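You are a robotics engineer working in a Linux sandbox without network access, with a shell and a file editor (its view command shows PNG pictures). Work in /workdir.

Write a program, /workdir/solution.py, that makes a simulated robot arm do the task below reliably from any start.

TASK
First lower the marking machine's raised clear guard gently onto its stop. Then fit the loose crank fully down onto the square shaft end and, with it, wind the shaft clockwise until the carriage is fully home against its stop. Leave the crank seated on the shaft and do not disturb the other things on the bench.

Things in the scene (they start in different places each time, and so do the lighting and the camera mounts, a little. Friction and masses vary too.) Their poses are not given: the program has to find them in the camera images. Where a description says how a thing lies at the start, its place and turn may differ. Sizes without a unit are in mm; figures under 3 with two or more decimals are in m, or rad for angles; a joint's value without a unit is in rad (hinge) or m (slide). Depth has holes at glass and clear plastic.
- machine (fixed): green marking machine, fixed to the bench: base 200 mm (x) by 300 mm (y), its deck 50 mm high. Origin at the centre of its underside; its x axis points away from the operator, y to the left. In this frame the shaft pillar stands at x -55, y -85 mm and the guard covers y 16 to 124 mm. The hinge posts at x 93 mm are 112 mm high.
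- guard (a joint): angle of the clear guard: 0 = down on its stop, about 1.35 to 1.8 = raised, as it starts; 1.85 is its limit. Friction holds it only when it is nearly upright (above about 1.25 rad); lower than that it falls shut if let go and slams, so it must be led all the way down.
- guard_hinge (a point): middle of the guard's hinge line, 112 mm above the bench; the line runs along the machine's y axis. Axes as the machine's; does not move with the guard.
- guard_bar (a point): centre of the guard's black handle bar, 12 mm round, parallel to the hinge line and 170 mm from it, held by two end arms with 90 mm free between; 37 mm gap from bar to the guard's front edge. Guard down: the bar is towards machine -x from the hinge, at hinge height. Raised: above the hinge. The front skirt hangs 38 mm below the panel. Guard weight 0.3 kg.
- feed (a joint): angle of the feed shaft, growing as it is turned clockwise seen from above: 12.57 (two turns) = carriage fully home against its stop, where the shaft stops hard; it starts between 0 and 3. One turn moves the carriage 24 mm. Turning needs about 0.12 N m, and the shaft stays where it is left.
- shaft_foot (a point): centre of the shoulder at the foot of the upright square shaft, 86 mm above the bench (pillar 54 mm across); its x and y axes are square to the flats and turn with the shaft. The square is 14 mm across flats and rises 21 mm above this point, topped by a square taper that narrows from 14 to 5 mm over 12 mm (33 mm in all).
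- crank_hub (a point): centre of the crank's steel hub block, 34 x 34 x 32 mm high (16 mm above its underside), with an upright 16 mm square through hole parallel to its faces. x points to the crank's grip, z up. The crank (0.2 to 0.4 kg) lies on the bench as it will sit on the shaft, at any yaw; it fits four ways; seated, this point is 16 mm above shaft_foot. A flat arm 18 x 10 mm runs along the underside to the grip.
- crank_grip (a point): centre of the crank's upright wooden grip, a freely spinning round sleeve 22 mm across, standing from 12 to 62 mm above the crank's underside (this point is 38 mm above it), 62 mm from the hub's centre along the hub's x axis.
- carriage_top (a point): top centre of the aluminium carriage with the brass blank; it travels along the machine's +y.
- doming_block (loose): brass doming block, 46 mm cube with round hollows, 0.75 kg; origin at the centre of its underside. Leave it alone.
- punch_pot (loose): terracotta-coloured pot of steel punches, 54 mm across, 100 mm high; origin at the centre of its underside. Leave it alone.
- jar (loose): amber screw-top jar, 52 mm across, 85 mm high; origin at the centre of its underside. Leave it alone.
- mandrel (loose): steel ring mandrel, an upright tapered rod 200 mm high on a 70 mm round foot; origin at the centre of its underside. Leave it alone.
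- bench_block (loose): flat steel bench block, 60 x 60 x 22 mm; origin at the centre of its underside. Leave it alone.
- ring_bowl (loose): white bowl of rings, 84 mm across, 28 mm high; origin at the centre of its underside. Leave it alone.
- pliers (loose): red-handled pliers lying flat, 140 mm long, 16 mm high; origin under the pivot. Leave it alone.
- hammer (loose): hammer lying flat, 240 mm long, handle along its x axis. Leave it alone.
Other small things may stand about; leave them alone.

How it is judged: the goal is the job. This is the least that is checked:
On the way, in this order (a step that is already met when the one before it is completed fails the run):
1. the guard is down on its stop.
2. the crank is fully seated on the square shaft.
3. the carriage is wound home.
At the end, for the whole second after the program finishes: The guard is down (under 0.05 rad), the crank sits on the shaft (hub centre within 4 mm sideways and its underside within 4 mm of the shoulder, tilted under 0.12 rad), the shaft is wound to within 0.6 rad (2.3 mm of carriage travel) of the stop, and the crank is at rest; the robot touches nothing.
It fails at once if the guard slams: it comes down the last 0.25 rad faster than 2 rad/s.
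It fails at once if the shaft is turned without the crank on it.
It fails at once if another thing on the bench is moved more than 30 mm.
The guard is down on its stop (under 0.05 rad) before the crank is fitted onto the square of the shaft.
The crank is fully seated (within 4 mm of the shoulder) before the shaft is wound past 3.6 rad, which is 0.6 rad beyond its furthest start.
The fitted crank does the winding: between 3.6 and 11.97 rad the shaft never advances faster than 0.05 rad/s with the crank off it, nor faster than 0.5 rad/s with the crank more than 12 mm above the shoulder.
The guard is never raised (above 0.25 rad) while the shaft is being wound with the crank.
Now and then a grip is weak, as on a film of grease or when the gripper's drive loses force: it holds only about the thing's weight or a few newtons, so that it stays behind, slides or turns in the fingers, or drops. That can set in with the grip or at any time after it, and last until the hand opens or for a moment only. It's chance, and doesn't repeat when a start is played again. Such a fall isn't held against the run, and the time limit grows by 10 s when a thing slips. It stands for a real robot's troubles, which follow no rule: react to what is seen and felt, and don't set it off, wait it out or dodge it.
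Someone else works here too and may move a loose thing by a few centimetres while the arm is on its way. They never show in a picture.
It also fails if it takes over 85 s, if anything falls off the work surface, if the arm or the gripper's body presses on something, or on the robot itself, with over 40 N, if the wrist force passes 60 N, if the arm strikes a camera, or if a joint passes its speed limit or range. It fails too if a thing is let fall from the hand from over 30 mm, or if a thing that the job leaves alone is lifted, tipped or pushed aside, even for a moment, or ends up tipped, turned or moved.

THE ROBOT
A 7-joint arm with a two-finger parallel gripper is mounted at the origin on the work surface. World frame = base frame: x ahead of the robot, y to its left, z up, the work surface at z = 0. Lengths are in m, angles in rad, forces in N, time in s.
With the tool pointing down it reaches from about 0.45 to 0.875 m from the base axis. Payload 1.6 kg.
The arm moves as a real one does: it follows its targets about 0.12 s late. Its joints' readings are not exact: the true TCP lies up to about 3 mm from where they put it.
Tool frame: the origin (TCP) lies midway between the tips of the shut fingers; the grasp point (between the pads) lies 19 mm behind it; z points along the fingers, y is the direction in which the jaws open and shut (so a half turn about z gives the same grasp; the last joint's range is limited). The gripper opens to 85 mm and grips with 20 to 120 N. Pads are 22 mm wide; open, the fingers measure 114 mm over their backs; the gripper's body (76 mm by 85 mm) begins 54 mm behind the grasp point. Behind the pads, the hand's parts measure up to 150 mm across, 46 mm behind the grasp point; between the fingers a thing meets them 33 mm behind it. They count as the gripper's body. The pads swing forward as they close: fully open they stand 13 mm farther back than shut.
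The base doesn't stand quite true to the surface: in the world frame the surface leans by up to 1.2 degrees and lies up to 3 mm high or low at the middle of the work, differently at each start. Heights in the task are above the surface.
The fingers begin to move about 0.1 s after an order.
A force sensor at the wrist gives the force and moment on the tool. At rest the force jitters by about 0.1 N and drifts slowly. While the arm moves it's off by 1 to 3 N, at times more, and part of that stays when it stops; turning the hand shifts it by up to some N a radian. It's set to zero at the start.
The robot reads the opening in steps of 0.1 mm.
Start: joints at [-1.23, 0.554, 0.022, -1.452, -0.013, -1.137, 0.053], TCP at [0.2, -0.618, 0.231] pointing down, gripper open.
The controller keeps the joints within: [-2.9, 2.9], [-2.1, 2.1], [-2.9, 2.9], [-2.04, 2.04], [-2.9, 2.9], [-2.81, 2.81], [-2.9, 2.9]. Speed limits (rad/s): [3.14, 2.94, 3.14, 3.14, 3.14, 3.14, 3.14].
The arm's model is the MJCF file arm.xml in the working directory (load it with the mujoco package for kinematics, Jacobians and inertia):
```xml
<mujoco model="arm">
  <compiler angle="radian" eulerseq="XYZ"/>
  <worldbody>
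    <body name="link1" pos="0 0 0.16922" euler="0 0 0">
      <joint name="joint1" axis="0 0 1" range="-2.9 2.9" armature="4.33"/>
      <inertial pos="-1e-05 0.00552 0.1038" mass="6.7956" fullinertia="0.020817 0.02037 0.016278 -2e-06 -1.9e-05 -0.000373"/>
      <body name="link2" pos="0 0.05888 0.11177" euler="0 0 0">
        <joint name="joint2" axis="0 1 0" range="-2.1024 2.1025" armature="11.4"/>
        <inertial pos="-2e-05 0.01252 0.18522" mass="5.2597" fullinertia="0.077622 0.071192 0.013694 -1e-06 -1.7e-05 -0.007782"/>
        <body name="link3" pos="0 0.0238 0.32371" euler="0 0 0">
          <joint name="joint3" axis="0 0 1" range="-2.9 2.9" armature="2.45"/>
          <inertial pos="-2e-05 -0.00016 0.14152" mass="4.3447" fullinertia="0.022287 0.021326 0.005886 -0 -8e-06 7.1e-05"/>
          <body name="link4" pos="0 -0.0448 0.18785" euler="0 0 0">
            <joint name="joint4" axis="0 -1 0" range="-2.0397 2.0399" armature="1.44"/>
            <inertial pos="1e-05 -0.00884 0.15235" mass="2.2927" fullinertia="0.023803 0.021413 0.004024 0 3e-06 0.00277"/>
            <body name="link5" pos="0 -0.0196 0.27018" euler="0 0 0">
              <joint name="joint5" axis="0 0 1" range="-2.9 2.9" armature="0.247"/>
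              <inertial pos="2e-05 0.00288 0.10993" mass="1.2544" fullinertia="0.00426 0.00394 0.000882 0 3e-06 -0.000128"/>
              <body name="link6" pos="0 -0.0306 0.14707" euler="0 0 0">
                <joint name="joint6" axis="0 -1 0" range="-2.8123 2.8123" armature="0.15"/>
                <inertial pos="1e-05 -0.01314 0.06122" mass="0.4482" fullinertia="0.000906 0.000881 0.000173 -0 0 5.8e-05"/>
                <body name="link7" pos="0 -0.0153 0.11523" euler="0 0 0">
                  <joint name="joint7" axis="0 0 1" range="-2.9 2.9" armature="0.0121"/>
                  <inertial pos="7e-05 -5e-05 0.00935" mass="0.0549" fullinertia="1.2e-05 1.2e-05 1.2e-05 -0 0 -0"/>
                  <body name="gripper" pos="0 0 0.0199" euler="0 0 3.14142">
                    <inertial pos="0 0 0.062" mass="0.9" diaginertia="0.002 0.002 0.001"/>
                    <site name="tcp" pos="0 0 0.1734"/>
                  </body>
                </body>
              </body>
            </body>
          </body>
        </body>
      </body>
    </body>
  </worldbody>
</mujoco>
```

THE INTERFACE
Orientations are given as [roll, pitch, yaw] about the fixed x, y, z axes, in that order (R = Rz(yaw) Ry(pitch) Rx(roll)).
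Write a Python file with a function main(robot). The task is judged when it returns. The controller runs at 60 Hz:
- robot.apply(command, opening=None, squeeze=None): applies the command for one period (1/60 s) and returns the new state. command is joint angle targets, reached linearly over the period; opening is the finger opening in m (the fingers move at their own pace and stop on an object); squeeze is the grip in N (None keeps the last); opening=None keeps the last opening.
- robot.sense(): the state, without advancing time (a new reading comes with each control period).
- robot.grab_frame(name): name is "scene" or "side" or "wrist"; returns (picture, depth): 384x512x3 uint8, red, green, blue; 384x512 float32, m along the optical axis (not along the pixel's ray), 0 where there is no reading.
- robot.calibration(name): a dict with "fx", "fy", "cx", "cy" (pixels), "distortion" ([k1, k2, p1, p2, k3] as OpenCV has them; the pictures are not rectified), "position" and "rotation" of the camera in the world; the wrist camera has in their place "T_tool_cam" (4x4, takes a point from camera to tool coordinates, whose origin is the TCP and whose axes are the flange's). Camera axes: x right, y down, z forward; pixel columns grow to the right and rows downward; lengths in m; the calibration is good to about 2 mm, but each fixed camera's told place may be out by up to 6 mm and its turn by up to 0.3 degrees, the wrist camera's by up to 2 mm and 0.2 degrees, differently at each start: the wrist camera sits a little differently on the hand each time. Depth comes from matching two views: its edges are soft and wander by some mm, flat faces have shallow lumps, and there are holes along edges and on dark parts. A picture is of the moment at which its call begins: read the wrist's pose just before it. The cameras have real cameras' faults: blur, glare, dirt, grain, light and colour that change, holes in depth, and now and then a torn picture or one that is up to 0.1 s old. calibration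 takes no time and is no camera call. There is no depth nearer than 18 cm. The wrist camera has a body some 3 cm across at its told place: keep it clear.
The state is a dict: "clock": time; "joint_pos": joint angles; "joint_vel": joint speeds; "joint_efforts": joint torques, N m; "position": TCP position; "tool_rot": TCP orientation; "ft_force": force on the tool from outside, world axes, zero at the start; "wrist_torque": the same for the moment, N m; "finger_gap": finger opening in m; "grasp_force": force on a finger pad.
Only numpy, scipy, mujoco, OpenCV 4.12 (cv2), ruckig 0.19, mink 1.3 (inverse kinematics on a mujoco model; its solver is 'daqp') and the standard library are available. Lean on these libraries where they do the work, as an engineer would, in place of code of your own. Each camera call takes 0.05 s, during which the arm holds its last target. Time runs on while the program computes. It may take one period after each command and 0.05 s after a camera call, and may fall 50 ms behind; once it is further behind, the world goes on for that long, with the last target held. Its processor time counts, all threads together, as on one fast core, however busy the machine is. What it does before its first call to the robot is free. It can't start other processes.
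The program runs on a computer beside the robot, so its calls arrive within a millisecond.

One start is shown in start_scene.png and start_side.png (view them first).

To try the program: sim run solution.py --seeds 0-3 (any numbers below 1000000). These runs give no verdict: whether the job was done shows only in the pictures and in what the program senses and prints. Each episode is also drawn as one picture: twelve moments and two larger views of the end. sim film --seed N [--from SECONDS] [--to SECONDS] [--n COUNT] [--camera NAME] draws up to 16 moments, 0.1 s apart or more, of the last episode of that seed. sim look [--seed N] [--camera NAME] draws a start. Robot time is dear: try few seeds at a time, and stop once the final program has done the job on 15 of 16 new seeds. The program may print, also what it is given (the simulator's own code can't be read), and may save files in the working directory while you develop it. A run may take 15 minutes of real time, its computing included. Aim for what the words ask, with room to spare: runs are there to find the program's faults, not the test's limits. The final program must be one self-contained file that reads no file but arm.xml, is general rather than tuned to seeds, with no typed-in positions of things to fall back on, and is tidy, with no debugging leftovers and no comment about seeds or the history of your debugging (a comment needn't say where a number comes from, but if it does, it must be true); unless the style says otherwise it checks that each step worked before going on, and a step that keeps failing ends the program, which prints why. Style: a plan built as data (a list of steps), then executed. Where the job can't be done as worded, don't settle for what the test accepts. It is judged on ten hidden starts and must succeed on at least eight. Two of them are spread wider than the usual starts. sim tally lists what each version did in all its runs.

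View /workdir/start_scene.png

View /workdir/start_side.png

```bash
cd /workdir; ls -la; sim --help; sim run --help; sim film --help; sim look --help; nproc; python3 -c "import matplotlib; print(matplotlib.__version__)"
```

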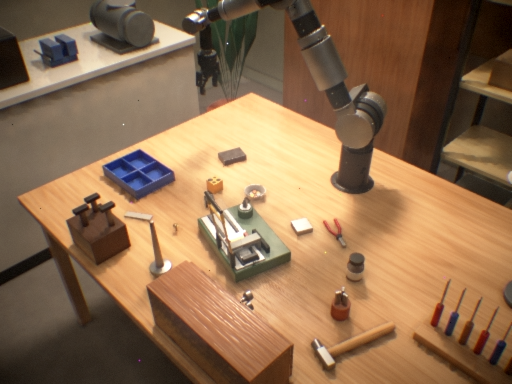

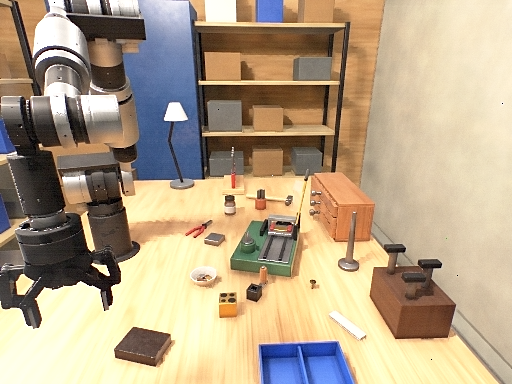

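```text
total 628
drwxr-xr-x  3 agent agent   4096 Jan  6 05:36 .
drwxr-xr-x 23 root  root    4096 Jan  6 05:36 ..
-rw-r--r--  1 agent agent   2410 Jan  1  1970 arm.xml
drwxr-xr-x  2 agent agent   4096 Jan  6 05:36 pics
-rw-r--r--  1 agent agent 296036 Jan  1  1970 start_scene.png
-rw-r--r--  1 agent agent 324507 Jan  1  1970 start_side.png
usage: sim [-h] {run,look,film,tally} ...

positional arguments:
  {run,look,film,tally}

options:
  -h, --help            show this help message and exit
usage: sim run [-h] [--seeds SEEDS] [--film] program

positional arguments:
  program

options:
  -h, --help     show this help message and exit
  --seeds SEEDS
  --film
usage: sim film [-h] [--seed SEED] [--from START] [--to STOP] [--n N]
                [--camera CAMERA]

options:
  -h, --help       show this help message and exit
  --seed SEED
  --from START
  --to STOP
  --n N
  --camera CAMERA
usage: sim look [-h] [--seed SEED] [--camera CAMERA]

options:
  -h, --help       show this help message and exit
  --seed SEED
  --camera CAMERA
4
Traceback (most recent call last):
  File "<string>", line 1, in <module>
    import matplotlib; print(matplotlib.__version__)
    ^^^^^^^^^^^^^^^^^
ModuleNotFoundError: No module named 'matplotlib'
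```

```bash
cd /workdir; ls pics; sim tally; for s in 1 2 3 4; do sim look --seed $s; done; sim look --seed 1 --camera wrist; ls pics
```

```text
no runs yet
picture: /workdir/pics/look_1.png
picture: /workdir/pics/look_2.png
picture: /workdir/pics/look_3.png
picture: /workdir/pics/look_4.png
picture: /workdir/pics/look_5.png
look_1.png
look_2.png
look_3.png
look_4.png
look_5.png
```

View /workdir/pics/look_1.png

View /workdir/pics/look_2.png

View /workdir/pics/look_3.png

View /workdir/pics/look_4.png

View /workdir/pics/look_5.png

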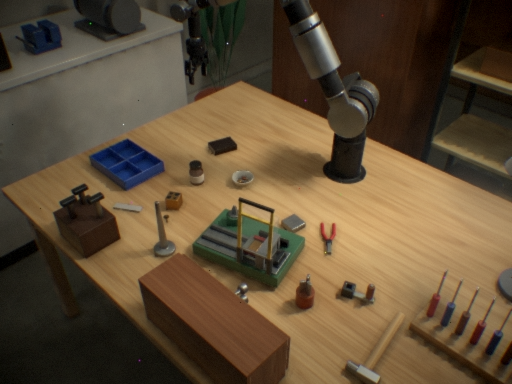

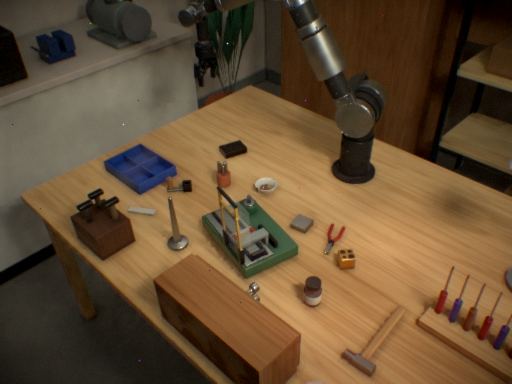

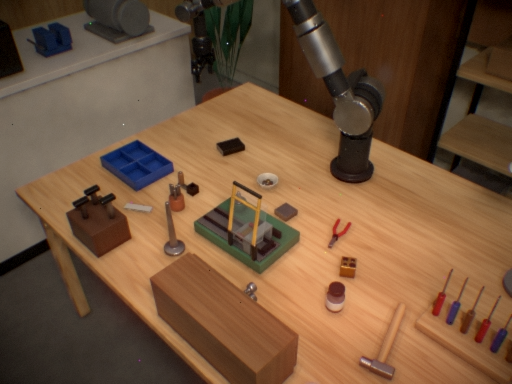

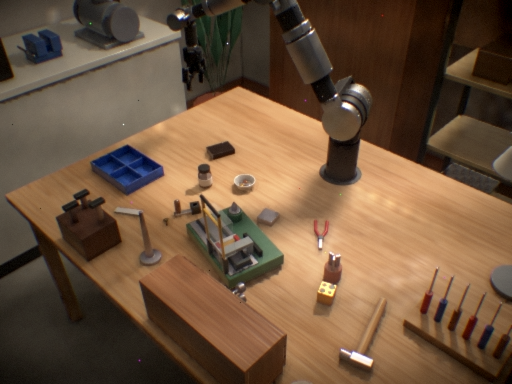

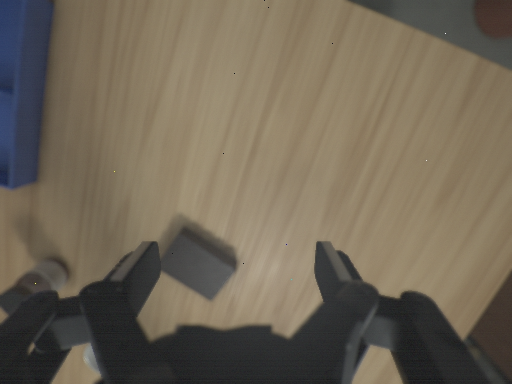

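```bash
cd /workdir; mkdir -p data; cat > probe0.py <<'E'
import numpy as np, pickle, time
def main(robot):
    s=robot.sense(); print(s)
    d={'s':s}
    for n in ('scene','side','wrist'):
        c=robot.calibration(n); print(n,c)
        d[n]=(c,)+tuple(robot.grab_frame(n))
    pickle.dump(d,open('data/p0_%d.pkl'%int(time.time()*1000),'wb'))
E
sim run probe0.py --seeds 1; ls data pics
```

```text
seed 1: ran (1.45 s)
  peaks (forces smoothed over 0.04 s; joint_speed as a share of its limit): {'wrist_N': 0.03, 'joint_speed': 0.0}
  printed:
    {'clock': 0.0, 'joint_pos': array([-1.22982899,  0.55437619,  0.02245365, -1.45153825, -0.01292649,
           -1.13656819,  0.05279905]), 'joint_vel': array([-0.00091914,  0.00018318,  0.00119295,  0.00118203,  0.00025678,
            0.00112949,  0.00071492]), 'joint_efforts': array([ 5.75854242e-01, -4.09573507e+01, -1.30563090e+00,  1.44017827e+01,
           -4.49016817e-01,  2.27922036e-02,  6.57833039e-02]), 'position': array([ 0.20004568, -0.61840443,  0.23081445]), 'tool_rot': array([-3.14153552e+00,  7.48737100e-04, -1.25791229e+00]), 'ft_force': array([0., 0., 0.]), 'wrist_torque': array([ 0.002668  , -0.00610427,  0.00180601]), 'grasp_force': 0.0, 'finger_gap': 0.08534599999999999}
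    scene {'fx': 486.72, 'fy': 486.72, 'cx': 260.4066666666667, 'cy': 207.5, 'distortion': array([-0.0055,  0.    ,  0.    ,  0.    ,  0.    ]), 'position': array([1.364427  , 0.82834572, 1.10261444]), 'rotation': array([-2.26336258, -0.01665879,  2.33679494])}
    side {'fx': 314.64000000000004, 'fy': 314.64000000000004, 'cx': 259.5, 'cy': 197.18, 'distortion': array([0.0516, 0.    , 0.    , 0.    , 0.    ]), 'position': array([ 0.46727051, -1.0128634 ,  0.59988105]), 'rotation': array([-1.95196164,  0.04238909, -0.09535337])}
    wrist {'fx': 266.9866666666667, 'fy': 270.7733333333333, 'cx': 255.5, 'cy': 191.5, 'distortion': array([-0.0428, -0.001 ,  0.    ,  0.    ,  0.    ]), 'T_tool_cam': array([[-7.42920955e-05, -9.55616135e-01, -2.94614658e-01,
             7.49936166e-02],
           [ 9.99999713e-01, -2.93123452e-04,  6.98612308e-04,
             8.58025235e-03],
           [-7.53963659e-04, -2.94614521e-01,  9.55615883e-01,
            -1.42944828e-01],
           [ 0.00000000e+00,  0.00000000e+00,  0.00000000e+00,
             1.00000000e+00]])}
1 run
data:
p0_1799214780454.pkl

pics:
look_1.png
look_2.png
look_3.png
look_4.png
look_5.png
```

```bash
cd /workdir; cat > util.py <<'E'
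import numpy as np, cv2, pickle, glob
from scipy.spatial.transform import Rotation as Rot
def campose(c,s):
    T=np.eye(4)
    if 'T_tool_cam' in c:
        T[:3,:3]=Rot.from_euler('xyz',s['tool_rot']).as_matrix();T[:3,3]=s['position']
        return T@c['T_tool_cam']
    T[:3,:3]=Rot.from_euler('xyz',c['rotation']).as_matrix();T[:3,3]=c['position'];return T
def cloud(c,T,d):
    K=np.array([[c['fx'],0,c['cx']],[0,c['fy'],c['cy']],[0,0,1]])
    u,v=np.meshgrid(np.arange(512.),np.arange(384.))
    r=cv2.undistortPoints(np.stack([u,v],-1).reshape(-1,1,2),K,c['distortion']).reshape(384,512,2)
    r=np.dstack([r,np.ones((384,512))])
    return (r*d[...,None])@T[:3,:3].T+T[:3,3]
def hmap(z,ok,lo=-.01,hi=.15):
    im=cv2.applyColorMap((np.clip((z-lo)/(hi-lo),0,1)*255).astype(np.uint8),cv2.COLORMAP_TURBO);im[~ok]=0;return im
E
cat > v0.py <<'E'
from util import *
d=pickle.load(open(glob.glob('data/p0_*')[0],'rb'))
rows=[]
for n in ('scene','side','wrist'):
    c,im,de=d[n];P=cloud(c,campose(c,d['s']),de)
    rows.append(np.hstack([im[...,::-1],hmap(P[...,2],de>0)]))
    h=cv2.cvtColor(im,cv2.COLOR_RGB2HSV)
    g=(h[...,0]>35)&(h[...,0]<90)&(h[...,1]>50)&(de>0)&(abs(P[...,2]-.05)<.02)&(P[...,0]>.3)
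    if g.sum(): print(n,np.median(P[g],0))
    if n=='scene':
        for u,v in [(348,288),(165,248),(180,256),(288,338),(305,295),(196,172),(174,198),(90,215)]: print(u,v,P[v,u])
cv2.imwrite('pics/v.png',np.vstack(rows))
E
python3 v0.py
```

View /workdir/pics/v.png

```text
scene [0.57219881 0.12390982 0.04385334]
348 288 [0.49628358 0.37256319 0.02090316]
165 248 [ 0.76346832 -0.14533724  0.01108862]
180 256 [0.82303031 0.02145329 0.1370436 ]
288 338 [0.80143164 0.40190972 0.11340917]
305 295 [0.62203798 0.31208207 0.04539228]
196 172 [1.364427   0.82834572 1.10261444]
174 198 [ 0.60444109 -0.29636818  0.03947958]
90 215 [ 0.88116122 -0.36560828  0.08702696]
side [ 0.52637149 -0.06851674  0.04623786]
```

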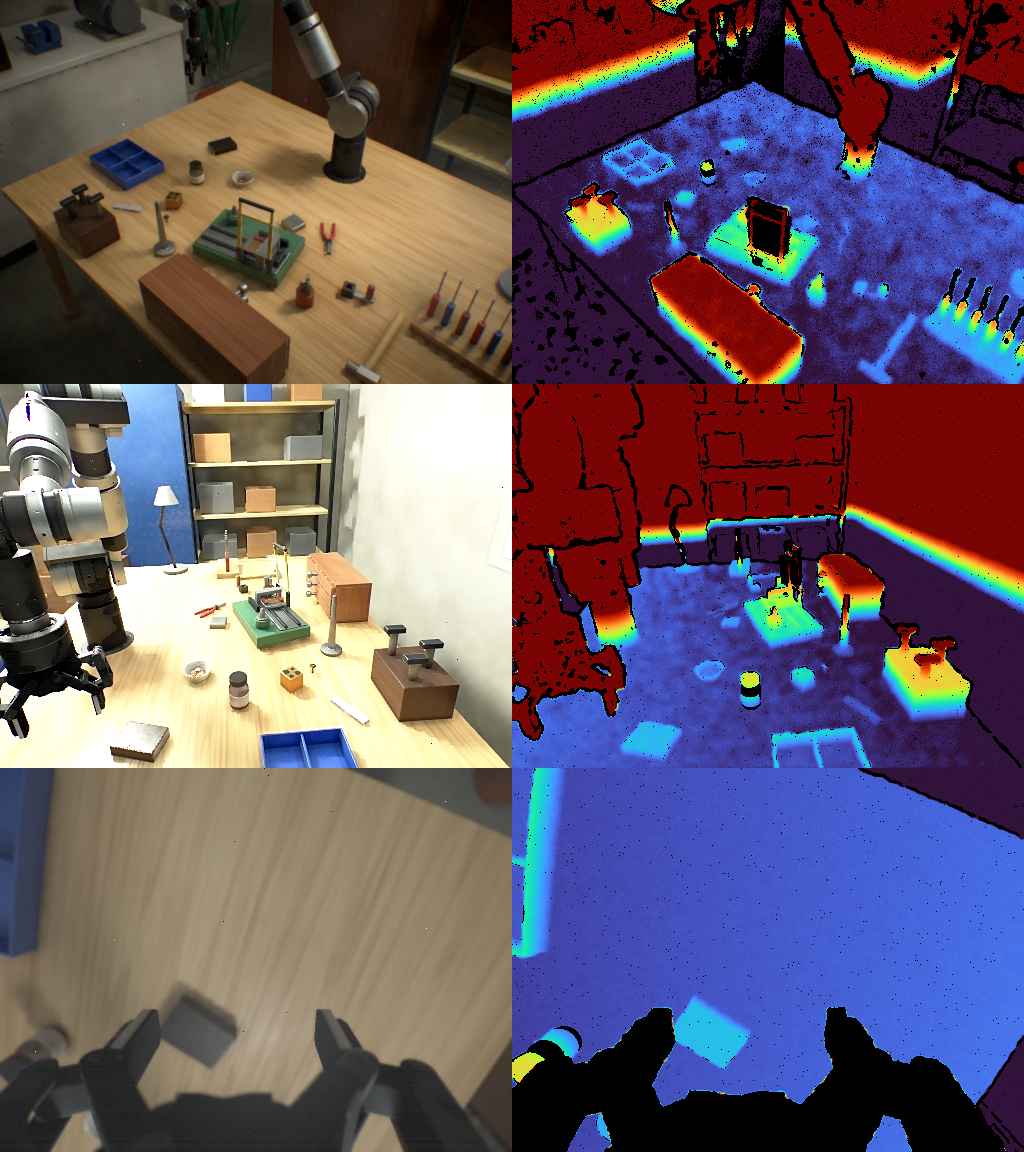

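```bash
cd /workdir; cat > base.py <<'E'
import numpy as np, cv2, mujoco, mink, ruckig, pickle, time
from scipy.spatial.transform import Rotation as Rot
DT=1/60
def down(yaw): return Rot.from_euler('xyz',[np.pi,0,yaw]).as_matrix()
class Arm:
    def __init__(s,robot):
        s.m=mujoco.MjModel.from_xml_path('arm.xml'); s.cfg=mink.Configuration(s.m)
        s.task=mink.FrameTask('tcp','site',position_cost=1.,orientation_cost=.3,lm_damping=.1)
        s.post=mink.PostureTask(s.m,cost=np.array([0,0,1,0,1,0,0])*2e-3); s.post.set_target(np.zeros(7))
        s.lim=[mink.ConfigurationLimit(s.m,min_distance_from_limits=.03)]
        s.r=robot; s.st=robot.sense(); s.q=s.st['joint_pos'].copy(); s.log=[]
    def ik(s,p,R):
        s.cfg.update(s.q); s.task.set_target(mink.SE3.from_rotation_and_translation(mink.SO3.from_matrix(R),np.array(p,float)))
        for i in range(60):
            v=mink.solve_ik(s.cfg,[s.task,s.post],1.,'daqp',1e-7,limits=s.lim); s.cfg.integrate_inplace(v,1.)
            if abs(v).max()<1e-4: break
        return s.cfg.q.copy()
    def go(s,p,R,v=1.3,a=3.):
        q=s.ik(p,R); i=ruckig.InputParameter(7); i.current_position=s.q; i.target_position=q
        i.max_velocity=[v]*6+[2.2]; i.max_acceleration=[a]*6+[6]; i.max_jerk=[20]*6+[40]
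        t=ruckig.Trajectory(7); ruckig.Ruckig(7).calculate(i,t)
        for k in range(int(t.duration/DT)+1):
            s.q=np.array(t.at_time(min((k+1)*DT,t.duration))[0]); s.tick()
    def tick(s):
        s.st=s.r.apply(s.q); s.log.append((s.q.copy(),s.st))
    def wait(s,t):
        for k in range(int(t/DT)): s.tick()
    def shot(s,n='wrist'):
        st=s.r.sense(); return (s.r.calibration(n),st)+tuple(s.r.grab_frame(n))
E
cat base.py > probe1.py; cat >> probe1.py <<'E'
def main(robot):
    a=Arm(robot); out=[a.shot('scene'),a.shot('side')]
    for az in (-.5,0.05,.55):
        a.go([.58*np.cos(az),.58*np.sin(az),.35],down(az)); a.wait(.5); out.append(a.shot())
    pickle.dump((out,a.log),open('data/p1_%d.pkl'%int(out[0][0]['position'][0]*1e6),'wb')); print(int(out[0][0]['position'][0]*1e6))
E
sim run probe1.py --seeds 0-5
cat > v1.py <<'E'
from util import *
for k,f in enumerate(sorted(glob.glob('data/p1_*'))):
    out,log=pickle.load(open(f,'rb'))
    cols=[]
    for c,s,im,de in out[2:]:
        P=cloud(c,campose(c,s),de); cols.append(np.vstack([im[...,::-1],hmap(P[...,2],de>0)]))
    cv2.imwrite('pics/v%d.png'%k,np.hstack(cols))
np.set_printoptions(precision=4,suppress=True,linewidth=200)
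for q,s in log[-110::5]: print(round(s['clock'],2),s['joint_pos']-q,s['ft_force'])
E
python3 v1.py
```

View /workdir/pics/v0.png

View /workdir/pics/v3.png

```text
seed 0: ran (6.25 s)
  peaks (forces smoothed over 0.04 s; joint_speed as a share of its limit): {'wrist_N': 1.92, 'joint_speed': 0.41}
  printed:
    1343263
seed 1: ran (6.25 s)
  peaks (forces smoothed over 0.04 s; joint_speed as a share of its limit): {'wrist_N': 1.93, 'joint_speed': 0.41}
  printed:
    1364427
seed 2: ran (6.25 s)
  peaks (forces smoothed over 0.04 s; joint_speed as a share of its limit): {'wrist_N': 1.92, 'joint_speed': 0.41}
  printed:
    1357525
seed 3: ran (6.25 s)
  peaks (forces smoothed over 0.04 s; joint_speed as a share of its limit): {'wrist_N': 1.93, 'joint_speed': 0.41}
  printed:
    1338548
seed 4: ran (6.25 s)
  peaks (forces smoothed over 0.04 s; joint_speed as a share of its limit): {'wrist_N': 1.93, 'joint_speed': 0.41}
  printed:
    1371405
seed 5: ran (6.25 s)
  peaks (forces smoothed over 0.04 s; joint_speed as a share of its limit): {'wrist_N': 1.93, 'joint_speed': 0.41}
  printed:
    1349717
seed 0 drawn, picture: /workdir/pics/film_7_0.png
seed 1 drawn, picture: /workdir/pics/film_7_1.png
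seed 2 drawn, picture: /workdir/pics/film_7_2.png
seed 3 drawn, picture: /workdir/pics/film_7_3.png
seed 4 drawn, picture: /workdir/pics/film_7_4.png
seed 5 drawn, picture: /workdir/pics/film_7_5.png
6 run
3.03 [-0.0006  0.0003 -0.      0.      0.0008 -0.      0.    ] [ 0.8836 -0.2241 -0.0709]
3.12 [-0.0006  0.0004 -0.      0.      0.0008 -0.      0.    ] [ 0.9435 -0.2109  0.0084]
3.2 [-0.0006  0.0003 -0.      0.      0.0008 -0.      0.    ] [ 1.0166 -0.2935 -0.0568]
3.28 [-0.0006  0.0004 -0.      0.      0.0008 -0.      0.    ] [ 1.0619 -0.3471 -0.0432]
3.37 [-0.0006  0.0004 -0.      0.      0.0008 -0.      0.    ] [ 1.2081 -0.1818 -0.0044]
3.5 [-0.0025  0.0004 -0.      0.      0.0008 -0.      0.    ] [ 1.1664 -0.3234 -0.0023]
3.58 [-0.0155  0.0004 -0.0001  0.      0.0002 -0.      0.    ] [ 1.2525 -0.7512  0.3391]
3.67 [-0.0406  0.0004 -0.0001  0.     -0.0002 -0.      0.    ] [ 0.4843 -1.801  -0.7457]
3.75 [-0.0693  0.0004 -0.0002  0.     -0.0003 -0.      0.    ] [ 1.545  -2.0274  0.561 ]
3.83 [-0.0974  0.0004 -0.0004  0.     -0.0003 -0.      0.    ] [ 1.4898 -2.7032  0.1772]
3.92 [-0.1159  0.0004 -0.0004  0.     -0.0002  0.      0.    ] [ 0.0214 -1.3972 -1.4885]
4.0 [-0.1189  0.0004 -0.0003  0.     -0.0002  0.      0.    ] [ 0.954  -2.6536 -1.3333]
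4.08 [-0.105   0.0004 -0.0003  0.     -0.0002  0.      0.    ] [ 1.4051  0.8152 -2.3604]
4.17 [-0.0786  0.0003 -0.0002  0.     -0.0002  0.      0.    ] [ 0.3536 -2.1922  0.5058]
4.25 [-0.0485  0.0003 -0.0001  0.     -0.0002  0.      0.    ] [ 0.3444  0.7631 -2.3014]
4.33 [-0.0203  0.0003  0.0001  0.     -0.0002 -0.      0.    ] [ 0.9039  1.7145 -1.0093]
4.42 [-0.0036  0.0003  0.0001  0.     -0.0002 -0.      0.    ] [0.7137 0.8519 0.3162]
4.5 [-0.0001  0.0003  0.      0.     -0.0002 -0.      0.    ] [ 1.3154  0.3204 -0.1532]
4.58 [-0.0002  0.0004  0.      0.     -0.0002 -0.      0.    ] [ 1.4377 -0.1097 -0.103 ]
4.67 [-0.0002  0.0003  0.      0.     -0.0002 -0.      0.    ] [ 1.4761 -0.0901 -0.1832]
4.75 [-0.0002  0.0003  0.      0.     -0.0002 -0.      0.    ] [1.4843 0.1378 0.0106]
4.83 [-0.0002  0.0003  0.      0.     -0.0002 -0.      0.    ] [ 1.5522 -0.0671 -0.0554]
```

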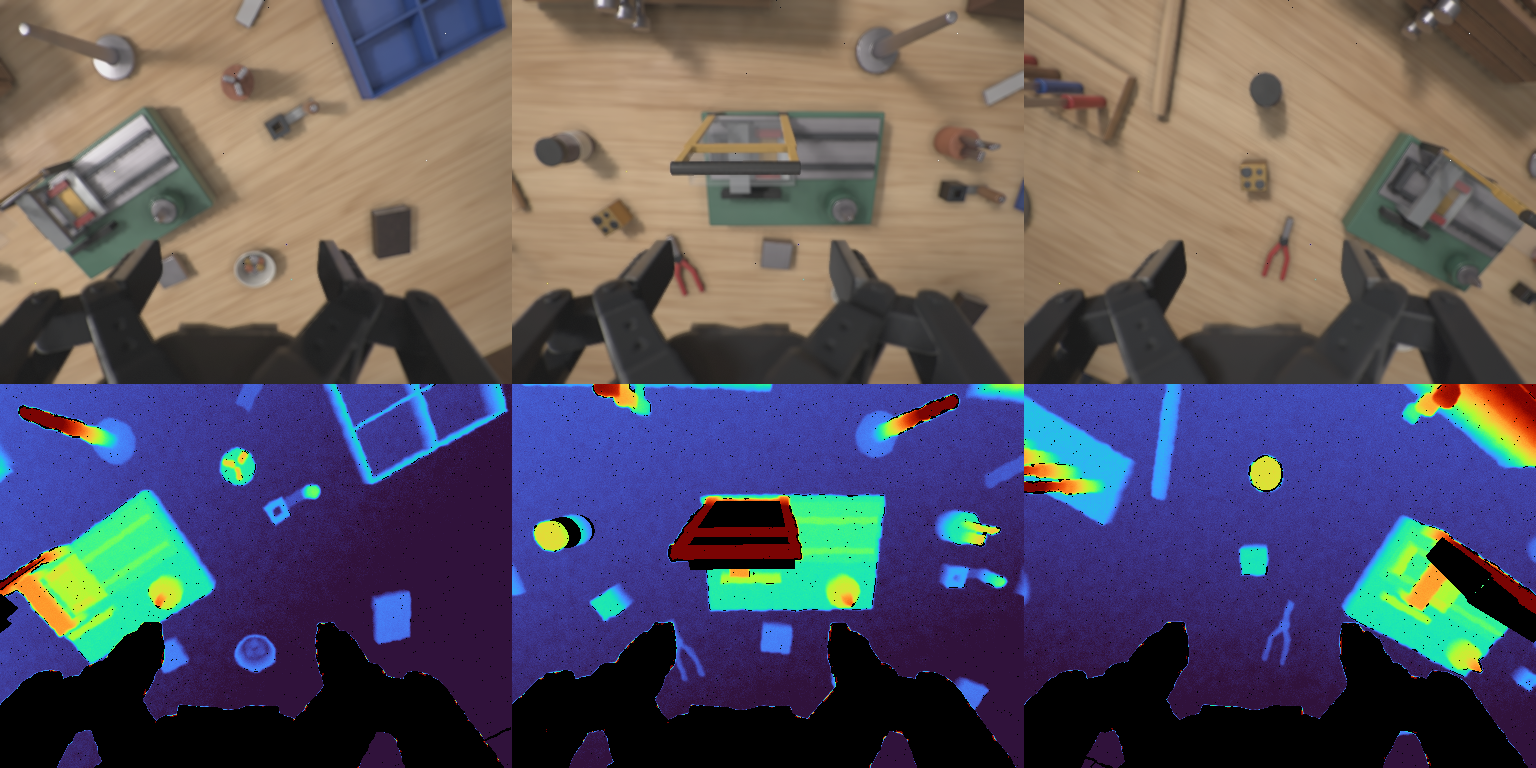

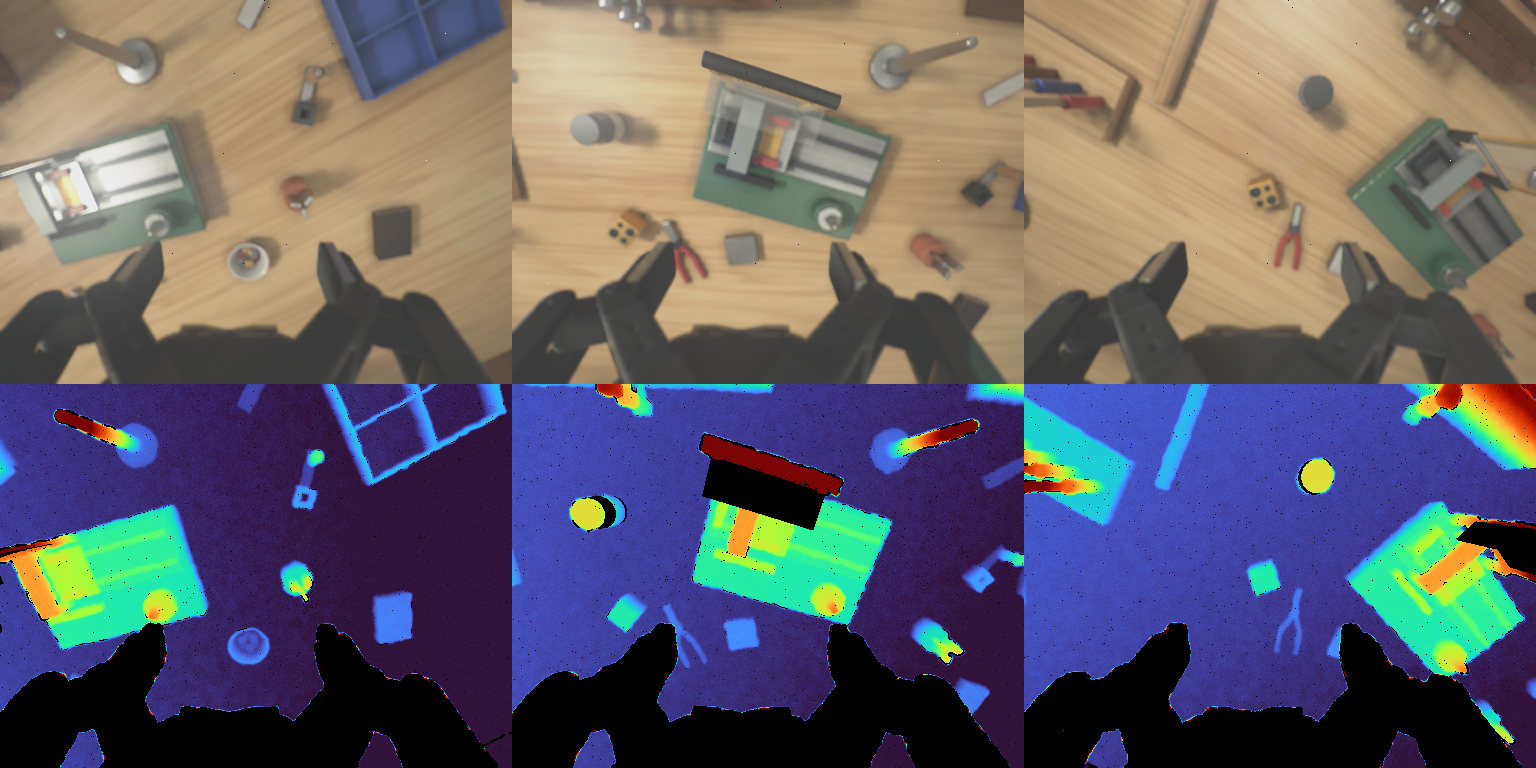

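```bash
cd /workdir; cat > per.py <<'E'
import numpy as np, cv2
from scipy.spatial.transform import Rotation as Rot
from scipy import ndimage, optimize
CELL=.002; ORG=np.array([.25,-.65]); SHAPE=(375,650)
def campose(c,s):
    T=np.eye(4);T[:3,:3]=Rot.from_euler('xyz',s['tool_rot']).as_matrix();T[:3,3]=s['position']
    return T@c['T_tool_cam']
def pts(shot):
    c,s,im,d=shot;T=campose(c,s)
    K=np.array([[c['fx'],0,c['cx']],[0,c['fy'],c['cy']],[0,0,1]])
    u,v=np.meshgrid(np.arange(512.),np.arange(384.))
    r=cv2.undistortPoints(np.stack([u,v],-1).reshape(-1,1,2),K,c['distortion']).reshape(384,512,2)
    r=np.dstack([r,np.ones((384,512))])
    holes=cv2.morphologyEx((d==0).astype(np.uint8),cv2.MORPH_OPEN,np.ones((3,3)))
    ok=(d>0)&(cv2.dilate(holes,np.ones((5,5)))==0)
    return (r*d[...,None])[ok]@T[:3,:3].T+T[:3,3], im[ok]
def plane(P):
    Q=P[(abs(P[:,2])<.03)][::15]; A=np.c_[Q[:,:2],np.ones(len(Q))]; k=np.ones(len(Q),bool)
    for tol in (.01,.005,.003,.002,.002):
        w=np.linalg.lstsq(A[k],Q[k,2],rcond=None)[0]; k=abs(A@w-Q[:,2])<tol
    R=Rot.align_vectors([[-w[0],-w[1],1]],[[0,0,1]])[0].as_matrix()
    return R,np.array([0,0,w[2]])
def height(P):
    ij=np.rint((P[:,:2]-ORG)/CELL).astype(int); k=((ij>=0)&(ij<SHAPE)).all(1)
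    H=np.full(SHAPE,-1,np.float32); np.maximum.at(H,tuple(ij[k].T),P[k,2].astype(np.float32))
    return np.where(H<-.5,cv2.dilate(H,np.ones((3,3))),H)
def rot2(a): return np.array([[np.cos(a),-np.sin(a)],[np.sin(a),np.cos(a)]])
def machine(P,C):
    k=(P[:,2]>.043)&(P[:,2]<.075); P=P[k];C=C[k].astype(float)
    m=(height(P)>0).astype(np.uint8); g=height(P[(C[:,1]>1.08*C[:,0])&(C[:,1]>C[:,2])])>0
    m=cv2.morphologyEx(m,cv2.MORPH_OPEN,np.ones((5,5)))
    n,l=cv2.connectedComponents(m); b=np.bincount(l[g&(l>0)]).argmax()
    c,sz,a=cv2.minAreaRect(np.argwhere(l==b).astype(np.float32)); a=np.radians(a)
    if sz[0]>sz[1]: a+=np.pi/2
    a=(a+np.pi/2)%np.pi-np.pi/2
    return ORG+np.array(c)*CELL,a,np.sort(sz)*CELL
def crank(H):
    g=np.arange(-45,46)*CELL; X,Y=np.meshgrid(g,g,indexing='ij')
    lay=[(H>-.5)&(H<.007),abs(H-.011)<.006,abs(H-.031)<.006,abs(H-.06)<.01,(H>-.5)&(H<.025),(H>-.5)&(H<.04)]
    lay=[l.astype(np.float32) for l in lay]
    res=[]
    cand=np.argwhere(cv2.blur(lay[2],(15,15))>.4); cand=cand[(cand%2==0).all(1)]
    g=np.arange(-.04,.1,.004);x,y=[v.ravel() for v in np.meshgrid(g,g)];sq=np.maximum(abs(x),abs(y));r=np.hypot(x-.062,y)
    parts=[(sq>.023)&(sq<.029)&((x<0)|(abs(y)>.015)),(x>.023)&(x<.042)&(abs(y)<.005),(sq>.01)&(sq<.014),r<.008,sq<.005,(r>.017)&(r<.021)]
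    for a in np.radians(np.arange(0,360,5)):
        sc=1
        for l,p in zip(lay,parts):
            o=np.rint(np.c_[x[p],y[p]]@rot2(a).T/CELL).astype(int)
            idx=(cand[:,0]*SHAPE[1]+cand[:,1])[:,None]+o[:,0]*SHAPE[1]+o[:,1]
            sc=sc*(.1+.9*l.take(idx,mode='clip').mean(1))
        res.append(sc)
    res=np.array(res);i,j=np.unravel_index(res.argmax(),res.shape)
    far=np.linalg.norm(cand-cand[j],axis=1)>15
    return ORG+cand[j]*CELL,np.radians(5*i),res[i,j],res[:,far].max()
E
cat > v2.py <<'E'
from util import *
from per import *
import time
np.set_printoptions(precision=4,suppress=True,linewidth=200)
ims=[]
for k,f in enumerate(sorted(glob.glob('data/p1_*'))):
    out,log=pickle.load(open(f,'rb'));t=time.time()
    L=[pts(o) for o in out[2:]];P=np.vstack([l[0] for l in L]);C=np.vstack([l[1] for l in L])
    R,o=plane(P);P=(P-o)@R;H=height(P)
    print(f,R[:,2],o[2],[(plane((l[0]-o)@R)[0][:2,2]) for l in L])
    c,a,sz=machine(P,C);print(' mach',c,a,sz,' crank',crank(H),time.time()-t)
    Q=np.c_[(P[:,:2]-c)@rot2(a),P[:,2]]
    p=Q[(np.hypot(Q[:,0]+.055,Q[:,1]+.085)<.035)&(Q[:,2]>.1)];print(' tip',p.mean(0), 'deck',np.median(Q[(abs(Q[:,0]+.07)<.02)&(abs(Q[:,1]+.02)<.02),2]))
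    r=np.hypot(Q[:,0]-.093,Q[:,2]-.112);b=Q[(abs(r-.175)<.012)&(Q[:,2]>.24)&(abs(Q[:,1]-.07)<.09)];print(' bar',b.mean(0),np.percentile(b[:,1],[1,99]),np.polyfit(b[:,1],b[:,0],1))
    ims.append(hmap(H,H>-.5)[::-1,::-1])
cv2.imwrite('pics/v.png',np.vstack([np.hstack(ims[i:i+2]) for i in (0,2,4)]))
E
python3 v2.py
```

View /workdir/pics/v.png

```text
data/p1_1338548.pkl [-0.0205 -0.0079  0.9998] -0.014085269081484084 [array([-0.0018, -0.0002]), array([-0.0001, -0.0013]), array([ 0.0016, -0.0013])]
 mach [ 0.5559 -0.0205] 0.04914073581911538 [0.211  0.3125]  crank (array([ 0.526, -0.342]), np.float64(4.71238898038469), np.float32(0.42314997), np.float32(0.027562499)) 0.2884523868560791
 tip [-0.0559 -0.0868  0.1093] deck 0.04991224581331005
 bar [0.0619 0.0728 0.2838] [0.0167 0.1205] [-0.0144  0.063 ]
data/p1_1343263.pkl [-0.0007 -0.0139  0.9999] -0.001023825571214825 [array([-0.0022, -0.0003]), array([ 0.0001, -0.0018]), array([ 0.0025, -0.0018])]
 mach [ 0.5794 -0.019 ] -0.29051079435323945 [0.2114 0.3162]  crank (array([ 0.482, -0.31 ]), np.float64(4.974188368183839), np.float32(0.6760512), np.float32(0.0171171)) 0.3240671157836914
 tip [-0.0554 -0.0859  0.1094] deck 0.05007677546543152
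 bar [0.1152 0.0492 0.2855] [0.0175 0.1115] [-0.0262  0.1165]
data/p1_1349717.pkl [-0.0011 -0.018   0.9998] -0.003302743762049332 [array([-0.001 ,  0.0007]), array([-0.0005, -0.0008]), array([ 0.0006, -0.0016])]
 mach [0.5878 0.0328] -0.15370753810723148 [0.2116 0.3133]  crank (array([0.486, 0.294]), np.float64(0.08726646259971647), np.float32(0.77400005), np.float32(0.018533023)) 0.2615344524383545
 tip [-0.052  -0.0856  0.1088] deck 0.04970527215776398
 bar [0.0589 0.0718 0.2827] [0.0212 0.1245] [-0.0277  0.0609]
data/p1_1357525.pkl [-0.0048 -0.014   0.9999] -0.00592558815283142 [array([-0.0006,  0.0012]), array([-0.0006, -0.0001]), array([-0.0002, -0.0012])]
 mach [ 0.5628 -0.0193] -0.24255152417865666 [0.2112 0.31  ]  crank (array([ 0.522, -0.394]), np.float64(5.585053606381854), np.float32(0.6251), np.float32(0.016904304)) 0.25386762619018555
 tip [-0.0566 -0.0839  0.1087] deck 0.04994353250231783
 bar [0.0983 0.0713 0.2868] [0.0194 0.1207] [0.0002 0.0983]
data/p1_1364427.pkl [ 0.0158 -0.0004  0.9999] 0.007831072137283198 [array([-0.0014,  0.0001]), array([-0.0003, -0.0011]), array([ 0.0013, -0.0014])]
 mach [0.5739 0.0492] 0.25877087429702494 [0.2118 0.3104]  crank (array([0.49 , 0.378]), np.float64(1.8325957145940461), np.float32(0.67984563), np.float32(0.019065551)) 0.2237534523010254
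 tip [-0.055  -0.0851  0.1089] deck 0.04997980817804638
 bar [0.0761 0.0786 0.286 ] [0.0194 0.1238] [-0.0202  0.0777]
data/p1_1371405.pkl [0.0111 0.0021 0.9999] 0.0038452993413398266 [array([-0.0012, -0.0001]), array([-0.0001, -0.0011]), array([ 0.0013, -0.0013])]
 mach [0.5946 0.005 ] -0.252554224074939 [0.2116 0.3138]  crank (array([ 0.554, -0.234]), np.float64(5.672320068981571), np.float32(0.47614872), np.float32(0.018081004)) 0.21228837966918945
 tip [-0.0554 -0.0857  0.1092] deck 0.05016317617154762
 bar [0.0987 0.0571 0.2874] [0.0193 0.1147] [-0.0294  0.1004]
```

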